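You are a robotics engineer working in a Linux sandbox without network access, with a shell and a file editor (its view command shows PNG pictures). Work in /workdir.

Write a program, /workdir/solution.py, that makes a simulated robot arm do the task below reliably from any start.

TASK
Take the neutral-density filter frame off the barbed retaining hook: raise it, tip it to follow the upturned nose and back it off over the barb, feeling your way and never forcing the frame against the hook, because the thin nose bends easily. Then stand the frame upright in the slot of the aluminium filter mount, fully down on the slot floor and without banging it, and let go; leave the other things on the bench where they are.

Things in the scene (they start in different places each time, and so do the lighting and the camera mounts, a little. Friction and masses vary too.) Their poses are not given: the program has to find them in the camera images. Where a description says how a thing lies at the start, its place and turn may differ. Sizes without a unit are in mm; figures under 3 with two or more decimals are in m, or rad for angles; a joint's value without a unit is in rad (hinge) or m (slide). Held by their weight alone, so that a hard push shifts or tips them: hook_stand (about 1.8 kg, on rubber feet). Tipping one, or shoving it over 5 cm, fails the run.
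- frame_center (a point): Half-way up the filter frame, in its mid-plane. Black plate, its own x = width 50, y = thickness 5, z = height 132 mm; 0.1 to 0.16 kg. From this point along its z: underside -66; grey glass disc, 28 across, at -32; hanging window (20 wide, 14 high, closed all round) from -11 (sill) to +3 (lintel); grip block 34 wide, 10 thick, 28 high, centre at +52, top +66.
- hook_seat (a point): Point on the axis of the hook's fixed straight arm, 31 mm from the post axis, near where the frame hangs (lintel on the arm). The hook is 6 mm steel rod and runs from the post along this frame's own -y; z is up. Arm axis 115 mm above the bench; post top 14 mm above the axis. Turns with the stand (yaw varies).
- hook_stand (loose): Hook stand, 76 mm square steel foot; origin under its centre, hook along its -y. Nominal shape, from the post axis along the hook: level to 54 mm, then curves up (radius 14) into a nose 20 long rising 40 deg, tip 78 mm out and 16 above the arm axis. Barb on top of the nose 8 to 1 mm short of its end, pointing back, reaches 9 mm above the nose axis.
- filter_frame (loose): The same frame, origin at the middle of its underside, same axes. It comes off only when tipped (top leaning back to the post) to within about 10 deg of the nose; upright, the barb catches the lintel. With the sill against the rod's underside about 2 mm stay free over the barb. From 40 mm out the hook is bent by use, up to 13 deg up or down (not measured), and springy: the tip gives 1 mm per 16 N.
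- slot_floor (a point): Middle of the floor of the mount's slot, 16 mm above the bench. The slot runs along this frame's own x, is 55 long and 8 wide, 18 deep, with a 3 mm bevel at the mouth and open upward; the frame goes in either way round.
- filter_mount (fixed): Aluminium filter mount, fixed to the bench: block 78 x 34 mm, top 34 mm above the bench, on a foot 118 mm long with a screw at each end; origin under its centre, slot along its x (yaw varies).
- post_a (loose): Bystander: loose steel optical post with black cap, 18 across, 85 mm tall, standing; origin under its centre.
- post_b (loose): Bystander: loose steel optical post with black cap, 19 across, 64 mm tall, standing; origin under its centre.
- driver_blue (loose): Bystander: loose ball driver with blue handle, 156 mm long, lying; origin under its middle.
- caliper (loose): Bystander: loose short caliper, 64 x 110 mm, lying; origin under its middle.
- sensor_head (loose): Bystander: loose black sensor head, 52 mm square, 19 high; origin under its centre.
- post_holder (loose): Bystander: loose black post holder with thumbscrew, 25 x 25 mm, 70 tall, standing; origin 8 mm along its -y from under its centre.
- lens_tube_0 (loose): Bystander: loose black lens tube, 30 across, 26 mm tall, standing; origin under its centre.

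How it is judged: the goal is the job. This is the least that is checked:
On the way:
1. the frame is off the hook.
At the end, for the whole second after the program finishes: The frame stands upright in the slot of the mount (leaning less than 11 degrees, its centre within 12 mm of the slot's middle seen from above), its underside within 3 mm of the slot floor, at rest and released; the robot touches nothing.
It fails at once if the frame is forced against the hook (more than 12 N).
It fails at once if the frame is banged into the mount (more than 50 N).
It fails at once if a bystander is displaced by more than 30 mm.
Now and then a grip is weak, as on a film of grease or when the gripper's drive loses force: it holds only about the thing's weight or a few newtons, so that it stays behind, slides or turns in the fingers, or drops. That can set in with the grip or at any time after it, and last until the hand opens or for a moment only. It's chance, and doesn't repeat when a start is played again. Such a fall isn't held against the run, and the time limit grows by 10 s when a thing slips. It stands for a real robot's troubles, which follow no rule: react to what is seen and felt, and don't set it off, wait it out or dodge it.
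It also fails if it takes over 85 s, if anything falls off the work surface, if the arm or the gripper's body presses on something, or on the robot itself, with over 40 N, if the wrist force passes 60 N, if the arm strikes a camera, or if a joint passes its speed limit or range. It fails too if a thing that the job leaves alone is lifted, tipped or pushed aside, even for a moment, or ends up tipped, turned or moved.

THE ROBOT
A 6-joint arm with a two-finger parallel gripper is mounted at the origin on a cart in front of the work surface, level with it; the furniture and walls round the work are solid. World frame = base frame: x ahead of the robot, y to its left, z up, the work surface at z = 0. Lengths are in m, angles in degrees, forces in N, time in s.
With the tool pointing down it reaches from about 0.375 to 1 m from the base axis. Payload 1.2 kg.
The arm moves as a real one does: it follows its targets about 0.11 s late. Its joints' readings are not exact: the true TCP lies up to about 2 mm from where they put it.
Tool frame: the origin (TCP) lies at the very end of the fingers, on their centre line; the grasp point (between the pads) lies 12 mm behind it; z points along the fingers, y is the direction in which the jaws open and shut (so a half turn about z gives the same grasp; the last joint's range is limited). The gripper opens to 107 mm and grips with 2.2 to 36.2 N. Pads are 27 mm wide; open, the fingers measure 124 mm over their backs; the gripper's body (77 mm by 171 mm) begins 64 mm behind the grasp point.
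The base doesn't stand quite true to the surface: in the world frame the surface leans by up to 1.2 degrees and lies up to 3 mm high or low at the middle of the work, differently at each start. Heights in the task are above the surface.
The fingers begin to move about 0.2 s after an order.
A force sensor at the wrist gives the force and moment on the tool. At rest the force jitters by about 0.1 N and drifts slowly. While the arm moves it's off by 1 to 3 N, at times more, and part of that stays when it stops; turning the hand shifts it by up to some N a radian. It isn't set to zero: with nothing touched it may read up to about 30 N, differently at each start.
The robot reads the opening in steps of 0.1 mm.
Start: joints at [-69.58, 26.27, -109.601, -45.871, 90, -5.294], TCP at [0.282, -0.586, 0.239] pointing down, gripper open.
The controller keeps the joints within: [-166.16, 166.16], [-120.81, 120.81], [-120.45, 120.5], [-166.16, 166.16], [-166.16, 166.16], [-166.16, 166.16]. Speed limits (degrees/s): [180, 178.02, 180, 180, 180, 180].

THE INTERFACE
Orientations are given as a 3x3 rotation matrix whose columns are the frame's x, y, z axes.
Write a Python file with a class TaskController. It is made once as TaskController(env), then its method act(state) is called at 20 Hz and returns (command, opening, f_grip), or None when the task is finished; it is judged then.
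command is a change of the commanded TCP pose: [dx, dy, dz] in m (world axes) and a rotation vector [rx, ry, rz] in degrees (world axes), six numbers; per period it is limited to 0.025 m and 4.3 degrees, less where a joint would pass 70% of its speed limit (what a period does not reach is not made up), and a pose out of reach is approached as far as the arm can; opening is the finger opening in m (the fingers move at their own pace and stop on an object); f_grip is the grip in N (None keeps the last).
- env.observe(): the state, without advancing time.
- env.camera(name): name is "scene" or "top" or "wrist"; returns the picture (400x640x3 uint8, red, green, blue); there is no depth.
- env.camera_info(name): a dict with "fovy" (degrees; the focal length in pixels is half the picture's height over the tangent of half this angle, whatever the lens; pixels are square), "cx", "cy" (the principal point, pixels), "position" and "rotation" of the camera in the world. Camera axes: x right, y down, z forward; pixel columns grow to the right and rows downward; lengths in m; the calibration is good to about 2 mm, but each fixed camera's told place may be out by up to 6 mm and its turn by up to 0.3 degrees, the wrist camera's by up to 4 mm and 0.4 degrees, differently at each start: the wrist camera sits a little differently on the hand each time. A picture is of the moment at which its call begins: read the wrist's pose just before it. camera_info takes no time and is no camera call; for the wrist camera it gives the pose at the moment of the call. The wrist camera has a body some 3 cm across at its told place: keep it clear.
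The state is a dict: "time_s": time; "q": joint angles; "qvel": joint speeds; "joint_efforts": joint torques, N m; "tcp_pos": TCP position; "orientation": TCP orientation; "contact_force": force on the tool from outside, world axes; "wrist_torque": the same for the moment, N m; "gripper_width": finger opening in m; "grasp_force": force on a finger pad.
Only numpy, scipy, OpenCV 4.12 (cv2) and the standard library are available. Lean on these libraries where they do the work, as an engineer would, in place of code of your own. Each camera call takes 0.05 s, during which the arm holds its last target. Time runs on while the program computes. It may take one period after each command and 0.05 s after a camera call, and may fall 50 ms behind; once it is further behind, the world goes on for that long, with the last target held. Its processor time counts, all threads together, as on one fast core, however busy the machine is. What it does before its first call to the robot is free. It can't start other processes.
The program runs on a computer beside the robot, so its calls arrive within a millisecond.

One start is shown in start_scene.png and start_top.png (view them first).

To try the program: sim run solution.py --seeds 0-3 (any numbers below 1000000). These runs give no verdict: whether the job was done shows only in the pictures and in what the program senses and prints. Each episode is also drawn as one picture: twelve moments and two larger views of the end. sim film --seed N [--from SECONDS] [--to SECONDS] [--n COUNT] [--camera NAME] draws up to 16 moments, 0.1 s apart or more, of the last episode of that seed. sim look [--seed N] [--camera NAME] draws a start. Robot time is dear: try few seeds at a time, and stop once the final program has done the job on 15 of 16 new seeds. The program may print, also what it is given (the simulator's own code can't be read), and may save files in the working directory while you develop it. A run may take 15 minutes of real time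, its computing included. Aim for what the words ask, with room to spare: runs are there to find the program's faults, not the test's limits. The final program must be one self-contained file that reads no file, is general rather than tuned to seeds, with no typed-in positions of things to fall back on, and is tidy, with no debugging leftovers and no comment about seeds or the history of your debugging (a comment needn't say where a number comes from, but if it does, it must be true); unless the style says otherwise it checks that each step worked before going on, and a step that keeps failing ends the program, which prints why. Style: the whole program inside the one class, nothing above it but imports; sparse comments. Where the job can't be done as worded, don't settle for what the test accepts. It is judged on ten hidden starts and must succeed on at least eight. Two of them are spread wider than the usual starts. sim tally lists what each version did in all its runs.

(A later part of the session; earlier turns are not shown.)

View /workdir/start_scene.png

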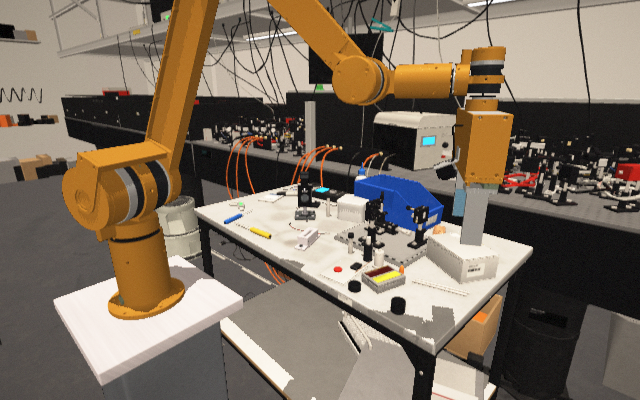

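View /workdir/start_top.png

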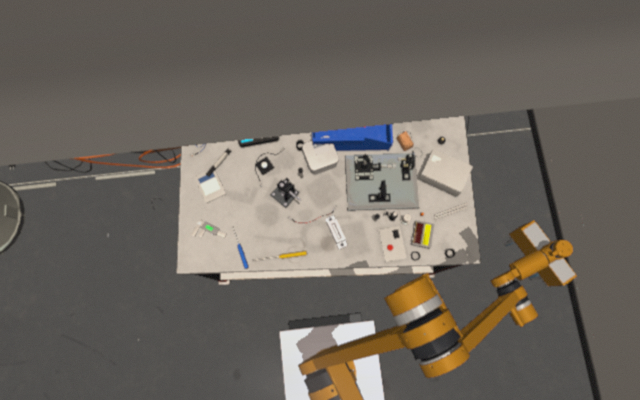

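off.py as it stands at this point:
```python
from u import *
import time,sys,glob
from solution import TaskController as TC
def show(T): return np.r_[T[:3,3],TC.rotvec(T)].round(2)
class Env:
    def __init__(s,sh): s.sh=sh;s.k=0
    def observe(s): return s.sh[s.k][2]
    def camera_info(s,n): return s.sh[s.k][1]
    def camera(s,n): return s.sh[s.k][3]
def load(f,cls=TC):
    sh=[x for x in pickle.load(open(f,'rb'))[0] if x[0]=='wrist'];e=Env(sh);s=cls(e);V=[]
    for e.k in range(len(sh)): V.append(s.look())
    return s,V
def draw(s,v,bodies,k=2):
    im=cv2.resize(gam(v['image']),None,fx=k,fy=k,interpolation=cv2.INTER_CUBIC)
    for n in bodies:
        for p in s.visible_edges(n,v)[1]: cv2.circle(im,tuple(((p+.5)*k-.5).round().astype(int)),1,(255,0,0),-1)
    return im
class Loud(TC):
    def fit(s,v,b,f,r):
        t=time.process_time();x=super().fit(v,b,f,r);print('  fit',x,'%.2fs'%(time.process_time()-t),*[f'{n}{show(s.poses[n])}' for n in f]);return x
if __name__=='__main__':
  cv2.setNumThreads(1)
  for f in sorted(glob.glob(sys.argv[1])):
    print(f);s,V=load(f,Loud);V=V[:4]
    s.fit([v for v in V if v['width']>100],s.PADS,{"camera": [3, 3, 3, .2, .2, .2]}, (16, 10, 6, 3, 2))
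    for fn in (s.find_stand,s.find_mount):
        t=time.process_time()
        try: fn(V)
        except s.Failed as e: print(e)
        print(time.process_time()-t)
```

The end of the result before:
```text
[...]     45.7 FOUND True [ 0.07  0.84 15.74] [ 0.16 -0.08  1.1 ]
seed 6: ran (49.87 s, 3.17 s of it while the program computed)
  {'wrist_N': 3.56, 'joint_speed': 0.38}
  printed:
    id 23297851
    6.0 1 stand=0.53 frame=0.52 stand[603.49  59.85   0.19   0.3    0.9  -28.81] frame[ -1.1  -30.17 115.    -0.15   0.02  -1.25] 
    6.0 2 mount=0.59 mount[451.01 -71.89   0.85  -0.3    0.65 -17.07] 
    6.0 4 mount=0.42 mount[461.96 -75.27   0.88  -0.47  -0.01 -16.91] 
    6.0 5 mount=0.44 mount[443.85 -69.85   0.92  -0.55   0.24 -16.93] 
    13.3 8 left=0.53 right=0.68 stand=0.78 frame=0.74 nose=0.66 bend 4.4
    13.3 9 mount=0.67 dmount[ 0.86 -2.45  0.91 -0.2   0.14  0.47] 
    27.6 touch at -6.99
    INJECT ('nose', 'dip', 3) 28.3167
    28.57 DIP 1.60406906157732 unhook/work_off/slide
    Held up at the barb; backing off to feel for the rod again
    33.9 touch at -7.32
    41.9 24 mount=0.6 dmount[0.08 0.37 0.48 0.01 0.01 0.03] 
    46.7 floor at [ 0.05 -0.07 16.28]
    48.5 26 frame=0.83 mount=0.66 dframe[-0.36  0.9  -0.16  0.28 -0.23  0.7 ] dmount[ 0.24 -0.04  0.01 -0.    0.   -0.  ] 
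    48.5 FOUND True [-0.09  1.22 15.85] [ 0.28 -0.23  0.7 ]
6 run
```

```bash
cd /workdir; cat > sweep.py <<'E'
from off import *
out=[]
for f in sorted(glob.glob('d/r_*.pk'))[:int(sys.argv[1])]:
    s,V=load(f);_,log,fits=pickle.load(open(f,'rb'));s.poses,s.parent=fits[-1][2:]
    n=5 if len(V)>4 and V[4]['tool'][2,3]>400 else 4
    L=np.nan_to_num(np.fmax.reduce([s.layer(v,64) for v in V[:n]]))
    im=cv2.resize(cv2.cvtColor((np.clip(L,0,1.2)*200).astype(np.uint8),cv2.COLOR_GRAY2BGR),None,fx=2,fy=2)
    for st,T,k,P in log[::2]:
        if 'frame' in P and ('unhook' in k):
            for x in (-25,25):
                p=P['frame']@[x,0,-66,1]
                if p[2]<90: cv2.circle(im,tuple((p[:2]-s.CORNER).astype(int)),1,(0,0,255) if p[2]<68 else (0,200,255),-1)
    im=im[200:780,60:440];cv2.putText(im,f[4:12],(5,570),0,.6,(255,0,0),2);out.append(im)
out+=[out[0]*0]*(-len(out)%5)
cv2.imwrite('m.png',np.vstack([np.hstack(out[i:i+5]) for i in range(0,len(out),5)]))
E
python3 sweep.py 15
```

View /workdir/m.png

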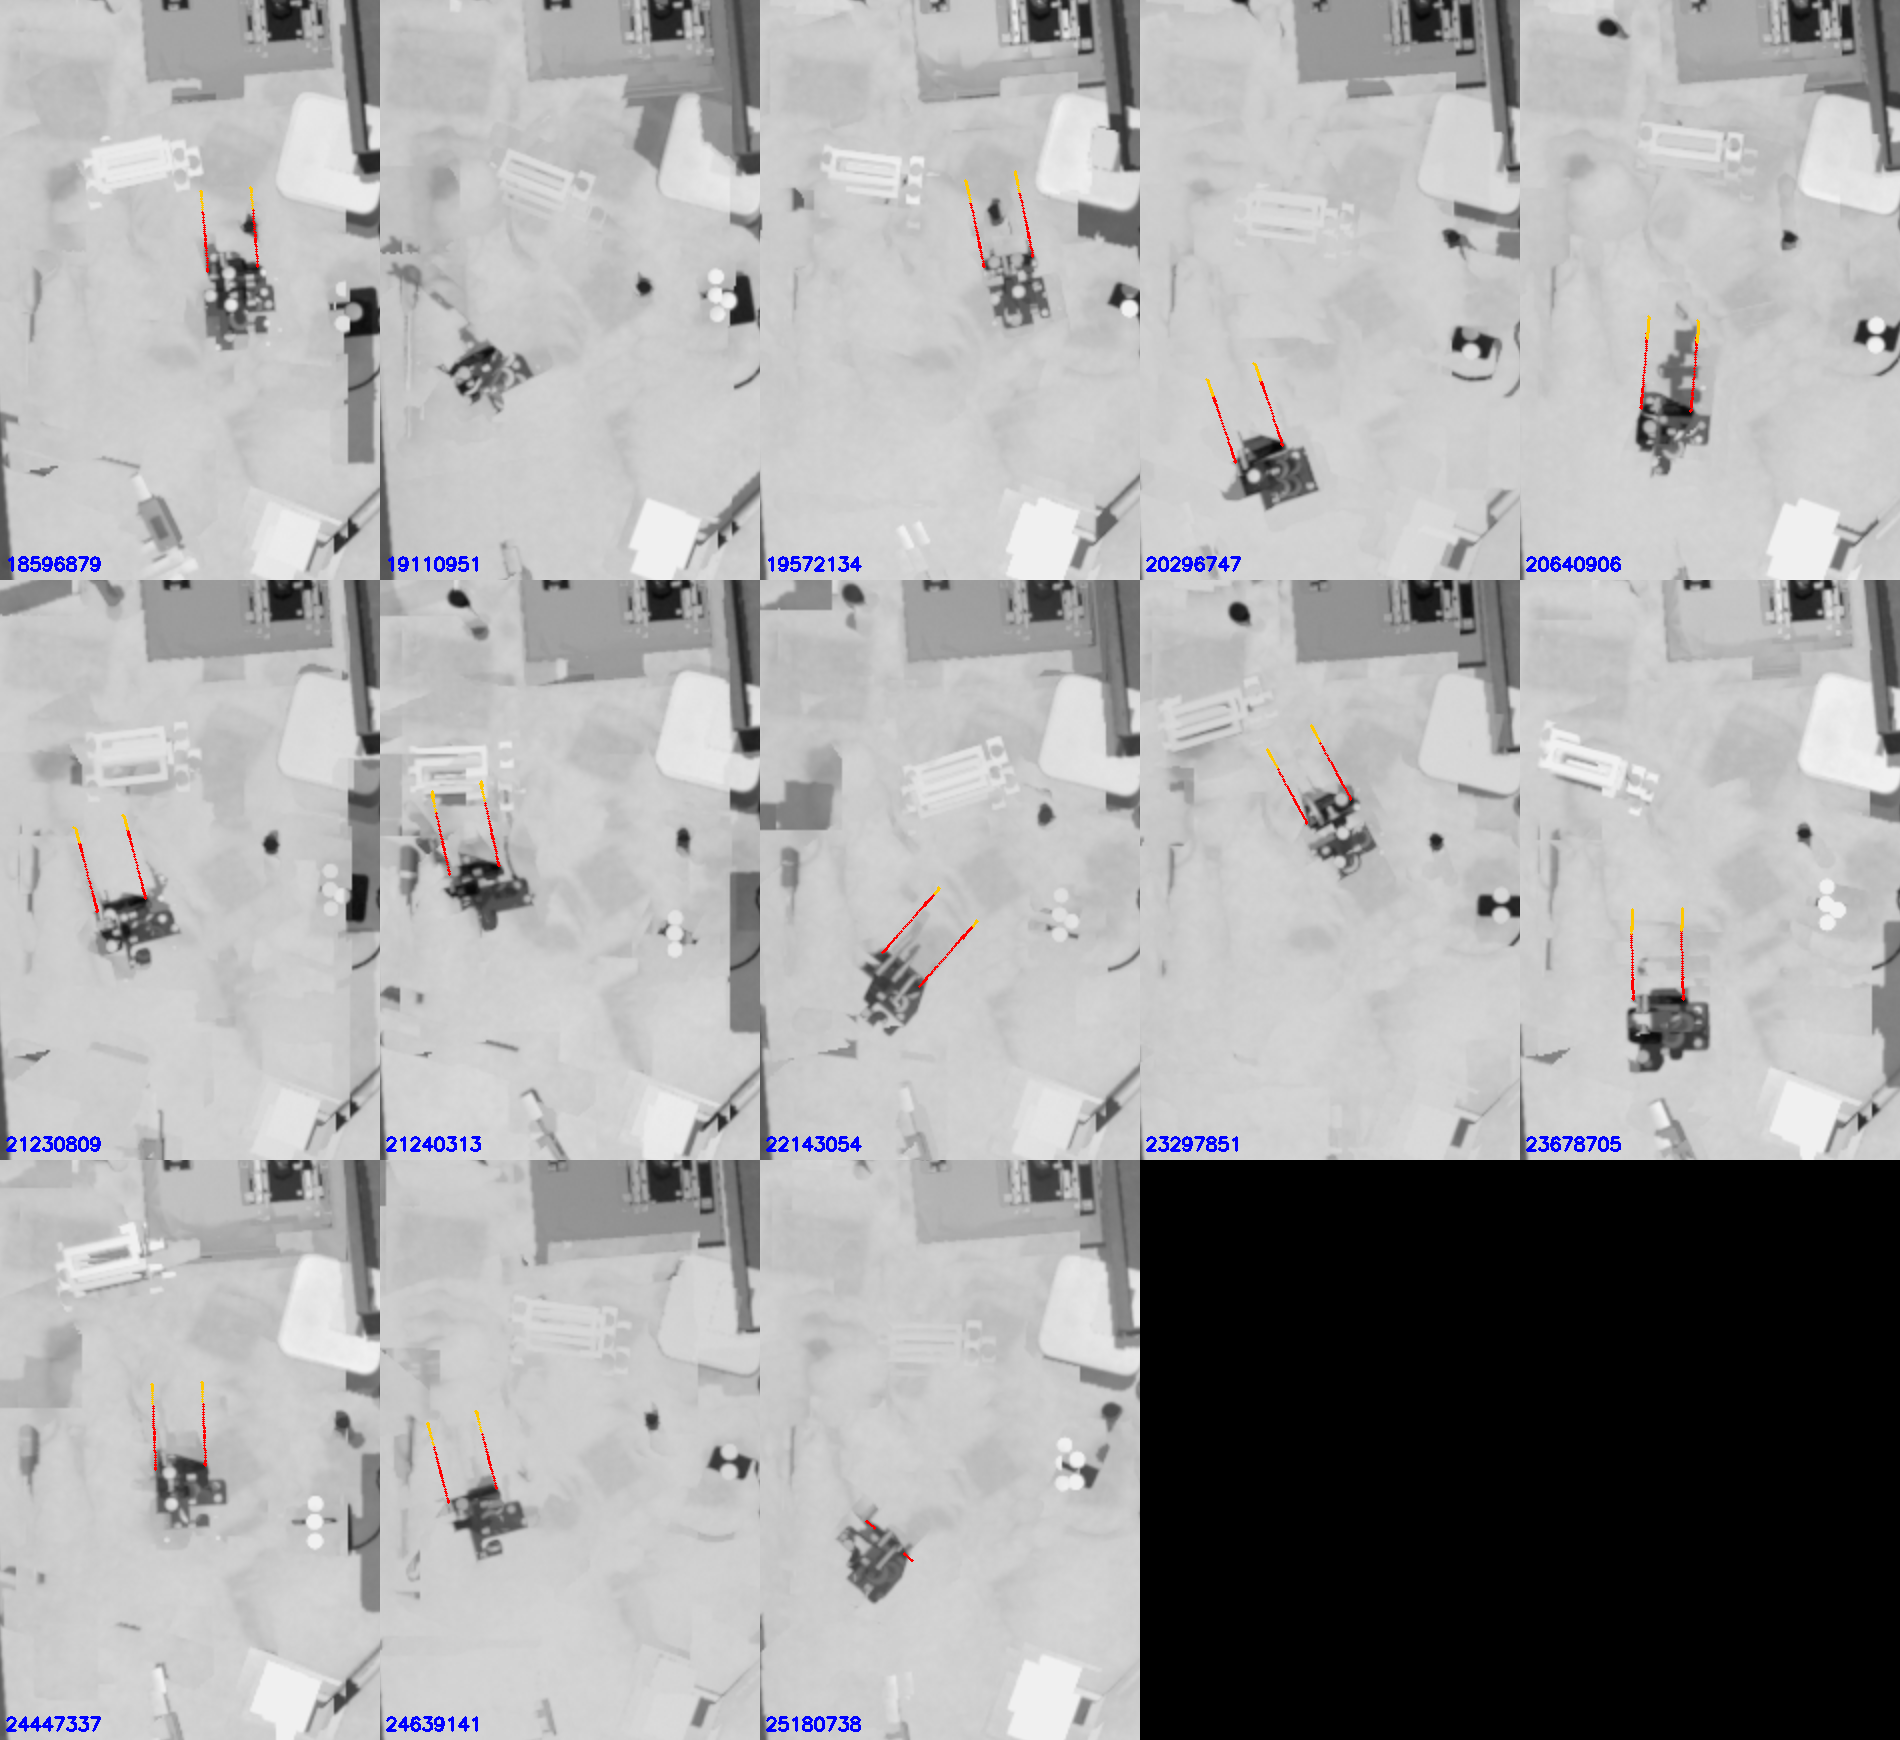

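```bash
cd /workdir; cat > sh.py <<'E'
from off import *
a=[]
for i in sys.argv[1:]:
    s,V=load(f'd/r_{i}.pk');n=5 if V[4]['tool'][2,3]>400 else 4
    a+=[gam(V[k]['image']) for k in (n+1,n+3,n+6,n+7,n+8,-1)]
cv2.imwrite('m.png',np.vstack([np.hstack(a[i:i+3]) for i in range(0,len(a),3)])[...,::-1])
E
python3 sh.py 19572134 18596879
```

View /workdir/m.png

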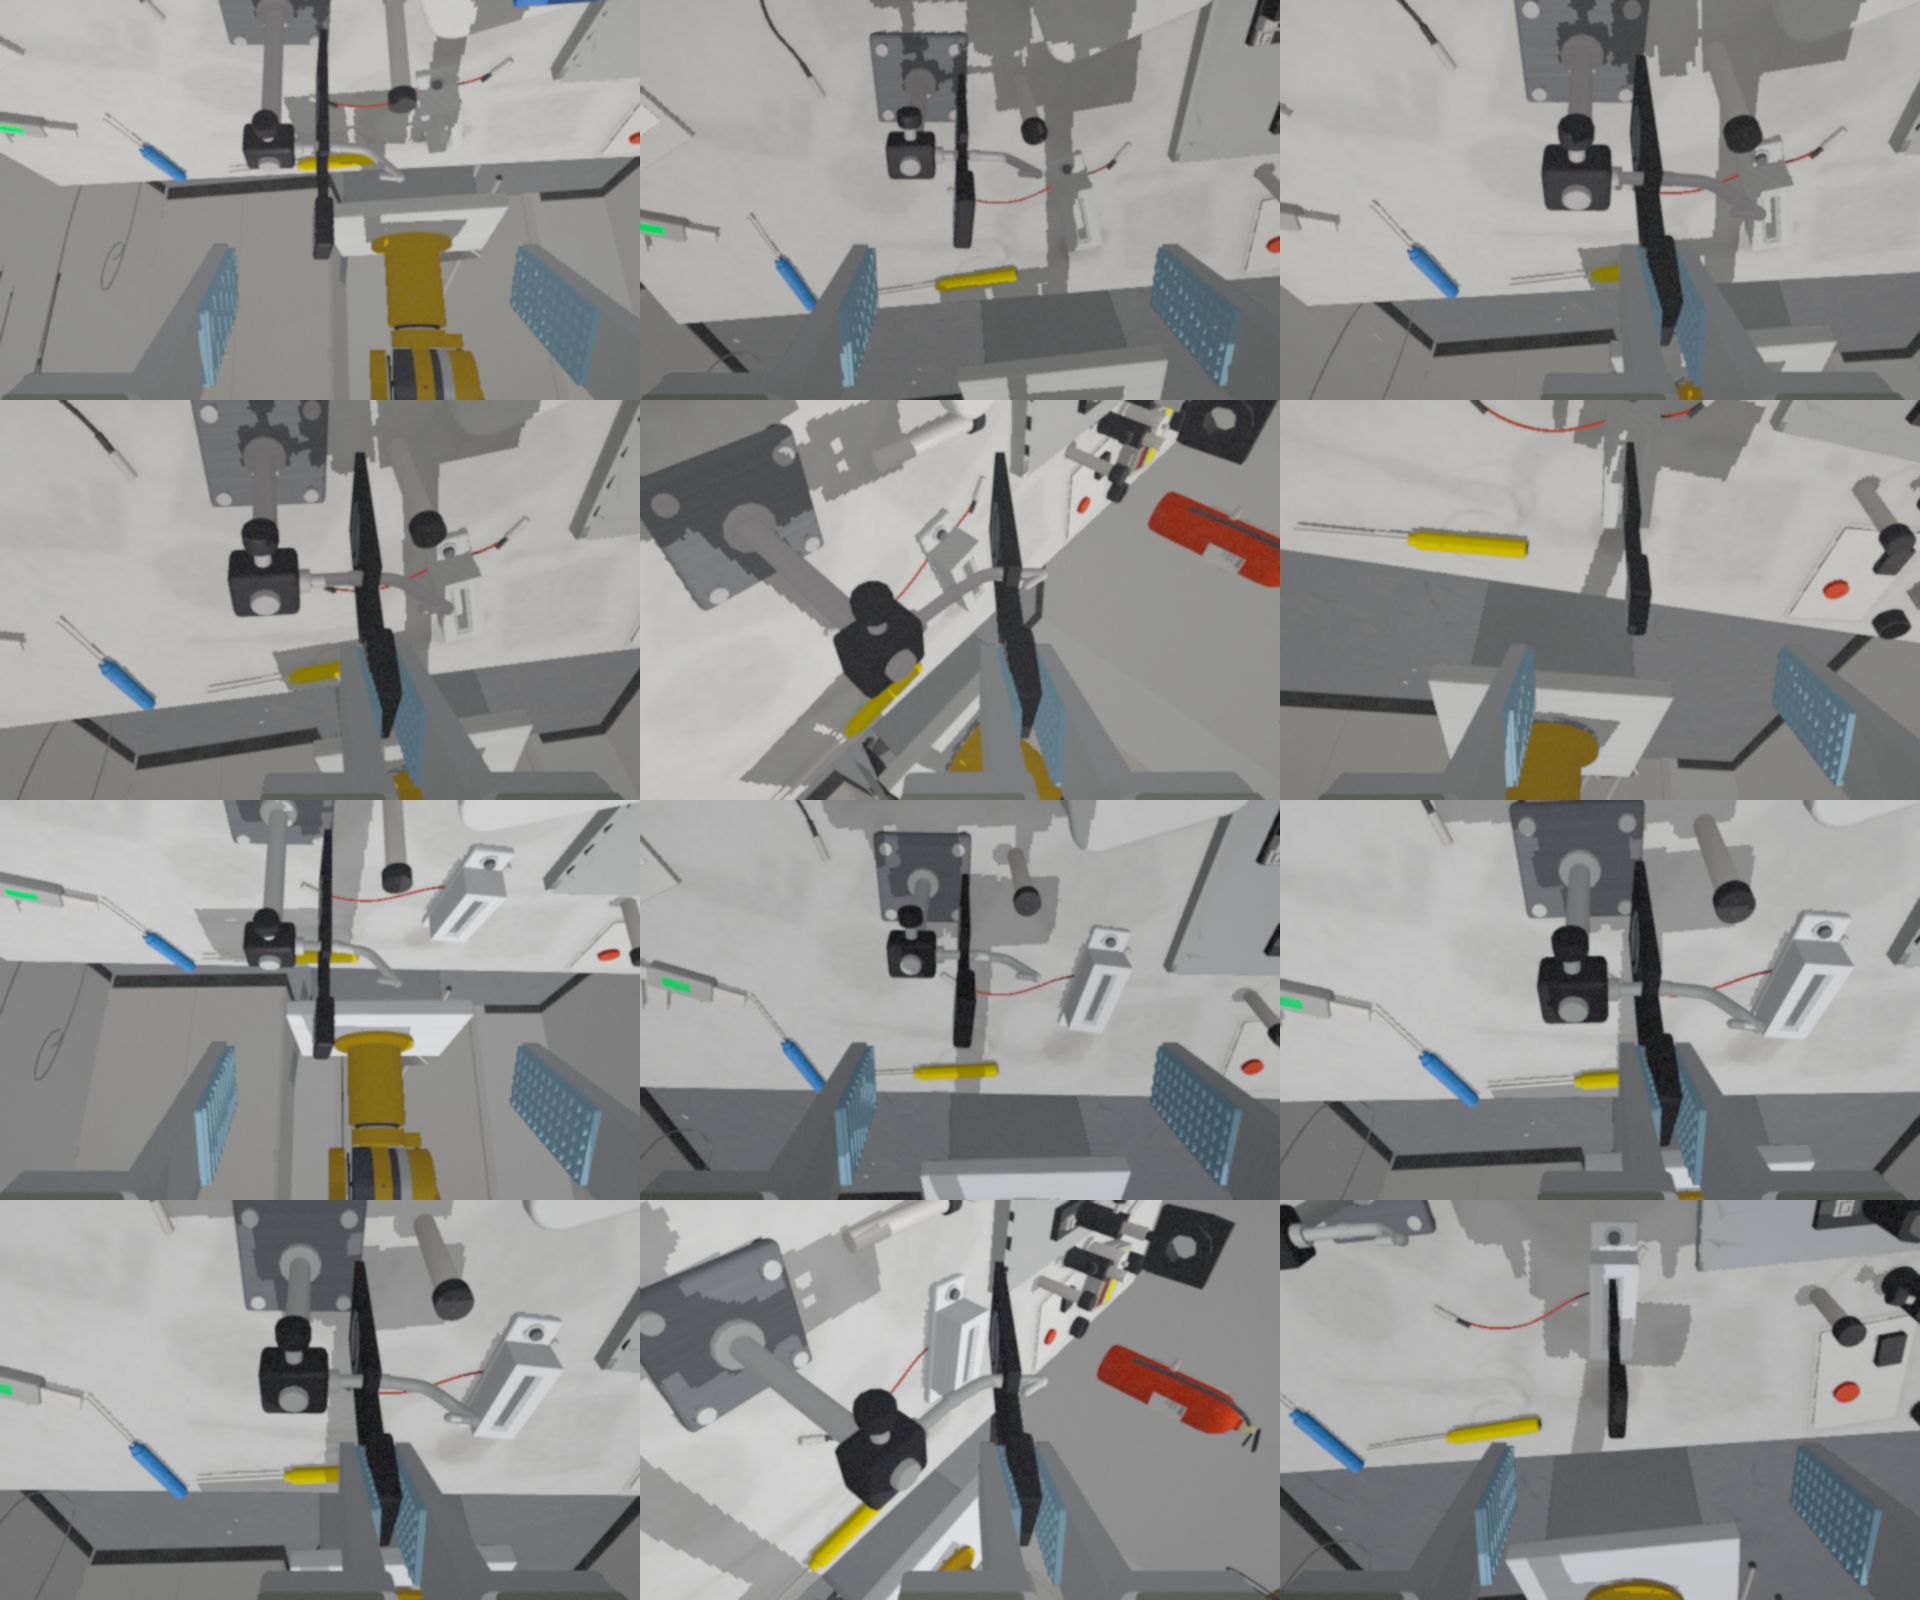

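```bash
cd /workdir; cat > vox.py <<'E'
from off import *
out=[]
for f in sorted(glob.glob('d/r_*.pk')):
    s,V=load(f);_,log,fits=pickle.load(open(f,'rb'));s.poses,s.parent=[x for x in fits if 'nose' in x[1]][0][2:]
    n=9 if V[4]['tool'][2,3]>400 else 8
    z0=s.poses['stand'][2,3];H=np.zeros(s.CELLS[::-1])
    for h in range(40,101,6):
        L=np.array([s.layer(v,h+z0) for v in V[:n]]);k=np.isfinite(L).sum(0)
        d=(L<0.4).sum(0); H[(k>=4)&(d>=0.74*k)]=h
    im=cv2.resize(cv2.applyColorMap((np.clip(H-30,0,70)*3.6).astype(np.uint8),cv2.COLORMAP_JET),None,fx=2,fy=2,interpolation=0)
    for p in ((0,0),(0,-45),(0,-120)): cv2.circle(im,tuple(((s.poses['stand']@[*p,0,1])[:2]-s.CORNER).astype(int)),2,(255,255,255),-1)
    im=im[200:780,60:440];cv2.putText(im,f[4:12],(5,570),0,.6,(255,255,255),2);out.append(im)
out+=[out[0]*0]*(-len(out)%5)
cv2.imwrite('m.png',np.vstack([np.hstack(out[i:i+5]) for i in range(0,len(out),5)]))
s,V=load('d/r_19572134.pk');_,log,fits=pickle.load(open('d/r_19572134.pk','rb'));s.poses,s.parent=fits[8][2:]
a=[]
for h in (30,45,60,75):
    L=np.nan_to_num(np.dstack([s.layer(V[k],h) for k in (0,3,4)]))
    a.append(cv2.resize((np.clip(L,0,1.3)*190).astype(np.uint8)[120:240,130:250],None,fx=4,fy=4))
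cv2.imwrite('m2.png',np.hstack(a))
E
python3 vox.py
```

View /workdir/m.png

View /workdir/m2.png

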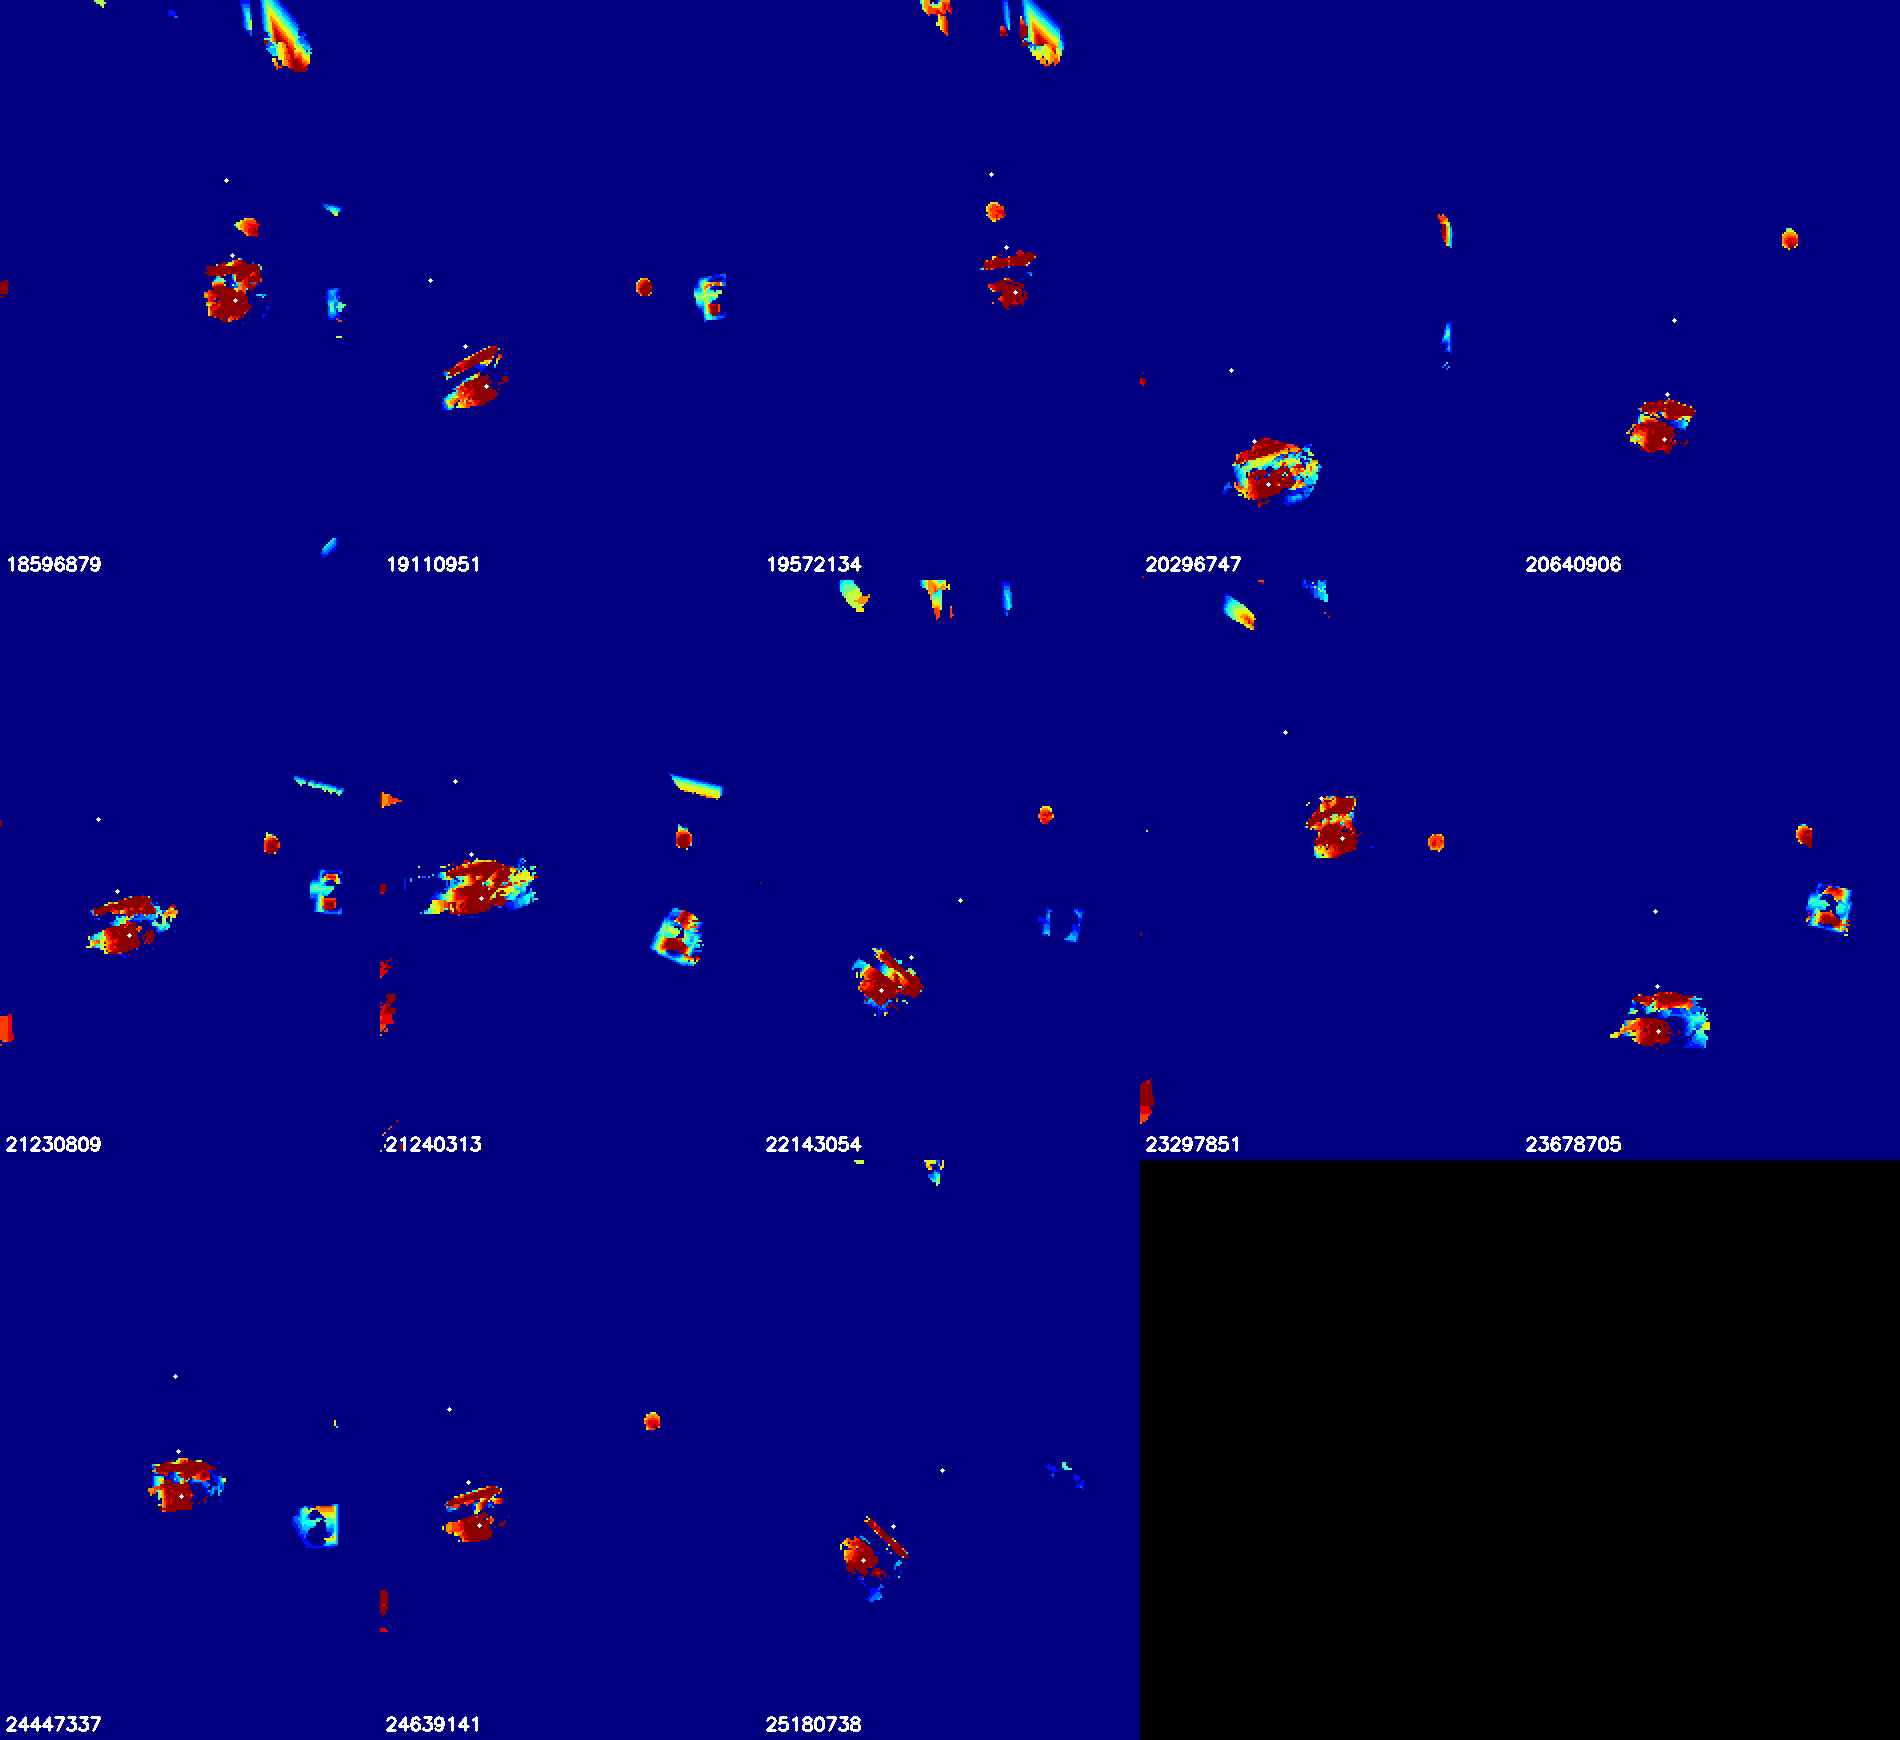

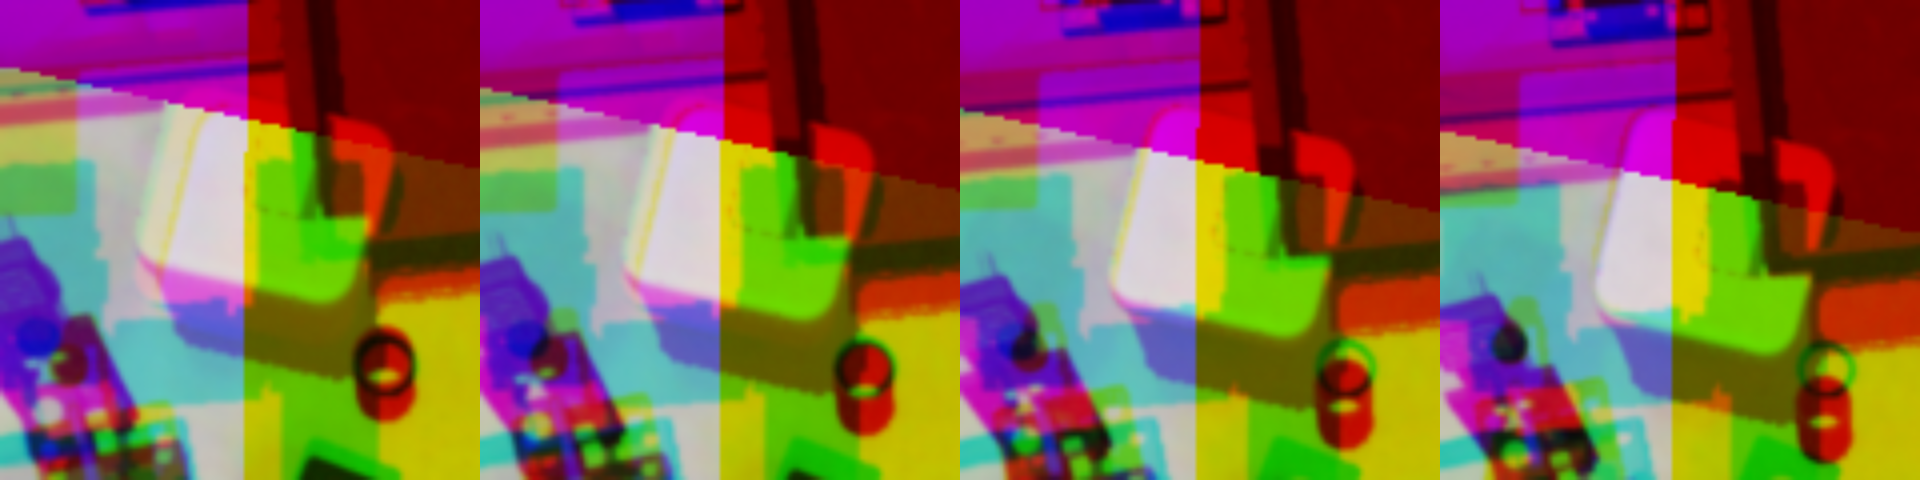

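```bash
cd /workdir; cat base.txt > p3.py; cat >> p3.py <<'E'
class TaskController(Base):
    tag='b'
    def run(s):
        s.open=0
        yield from s.move(np.array([0.5,-0.4,0.3]),s.down(-30),0.45,70)
        yield from s.move(np.array([0.705,-0.04,0.26]),s.down(0),0.45,70)
        yield from s.move(np.array([0.705,-0.04,0.10]),s.down(0))
        yield from s.wait(8); F=s.st['contact_force'].copy()
        while s.p[2]>0.04 and (s.st['contact_force']-F)[2]<2: yield s.step(s.p-[0,0,0.0006],s.R)
        print(s.st['tcp_pos'],s.st['contact_force']-F)
E
sim run p3.py --seeds 12; cat > vox2.py <<'E'
from off import *
out=[]
for f in sorted(glob.glob('d/r_*.pk')):
    s,V=load(f);_,log,fits=pickle.load(open(f,'rb'));s.poses,s.parent=[x for x in fits if 'nose' in x[1]][0][2:]
    n=9 if V[4]['tool'][2,3]>400 else 8
    z0=s.poses['stand'][2,3];hs=np.arange(0,101,4);S=[]
    for h in hs:
        F=[]
        for v in V[:n]:
            log=np.log(s.layer(v,h+z0)[100:390,30:220]+.1);g=cv2.Sobel(log,-1,1,0)+1j*cv2.Sobel(log,-1,0,1);F.append(g**2*(1/(abs(g)**2+.15**2)))
        m=np.nansum(F,0)/(np.isfinite(F).sum(0)+1.)
        S.append(cv2.GaussianBlur(abs(m).astype(np.float32),(0,0),1.))
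    S=np.array(S);H=hs[S.argmax(0)]*(S.max(0)>0.48)
    im=cv2.resize(cv2.applyColorMap((np.clip(H-30,0,70)*3.6).astype(np.uint8),cv2.COLORMAP_JET),None,fx=2,fy=2,interpolation=0)
    for p in ((0,0),(0,-45),(0,-120)): cv2.circle(im,tuple(((s.poses['stand']@[*p,0,1])[:2]-s.CORNER-[60,200]).astype(int)),2,(255,255,255),-1)
    cv2.putText(im,f[4:12],(5,570),0,.6,(255,255,255),2);out.append(im)
out+=[out[0]*0]*(-len(out)%5)
cv2.imwrite('m.png',np.vstack([np.hstack(out[i:i+5]) for i in range(0,len(out),5)]))
E
python3 vox2.py
```

View /workdir/m.png

```text
seed 12: ran (7.1 s)
  peaks (forces smoothed over 0.04 s; joint_speed as a share of its limit): {'wrist_N': 13.86, 'joint_speed': 0.22}
  printed:
    [ 0.7051 -0.0401  0.0759] [-8.3743  0.879  12.0652]
    18596879
seed 12 drawn, picture: /workdir/pics/film_34_12.png
1 run
```

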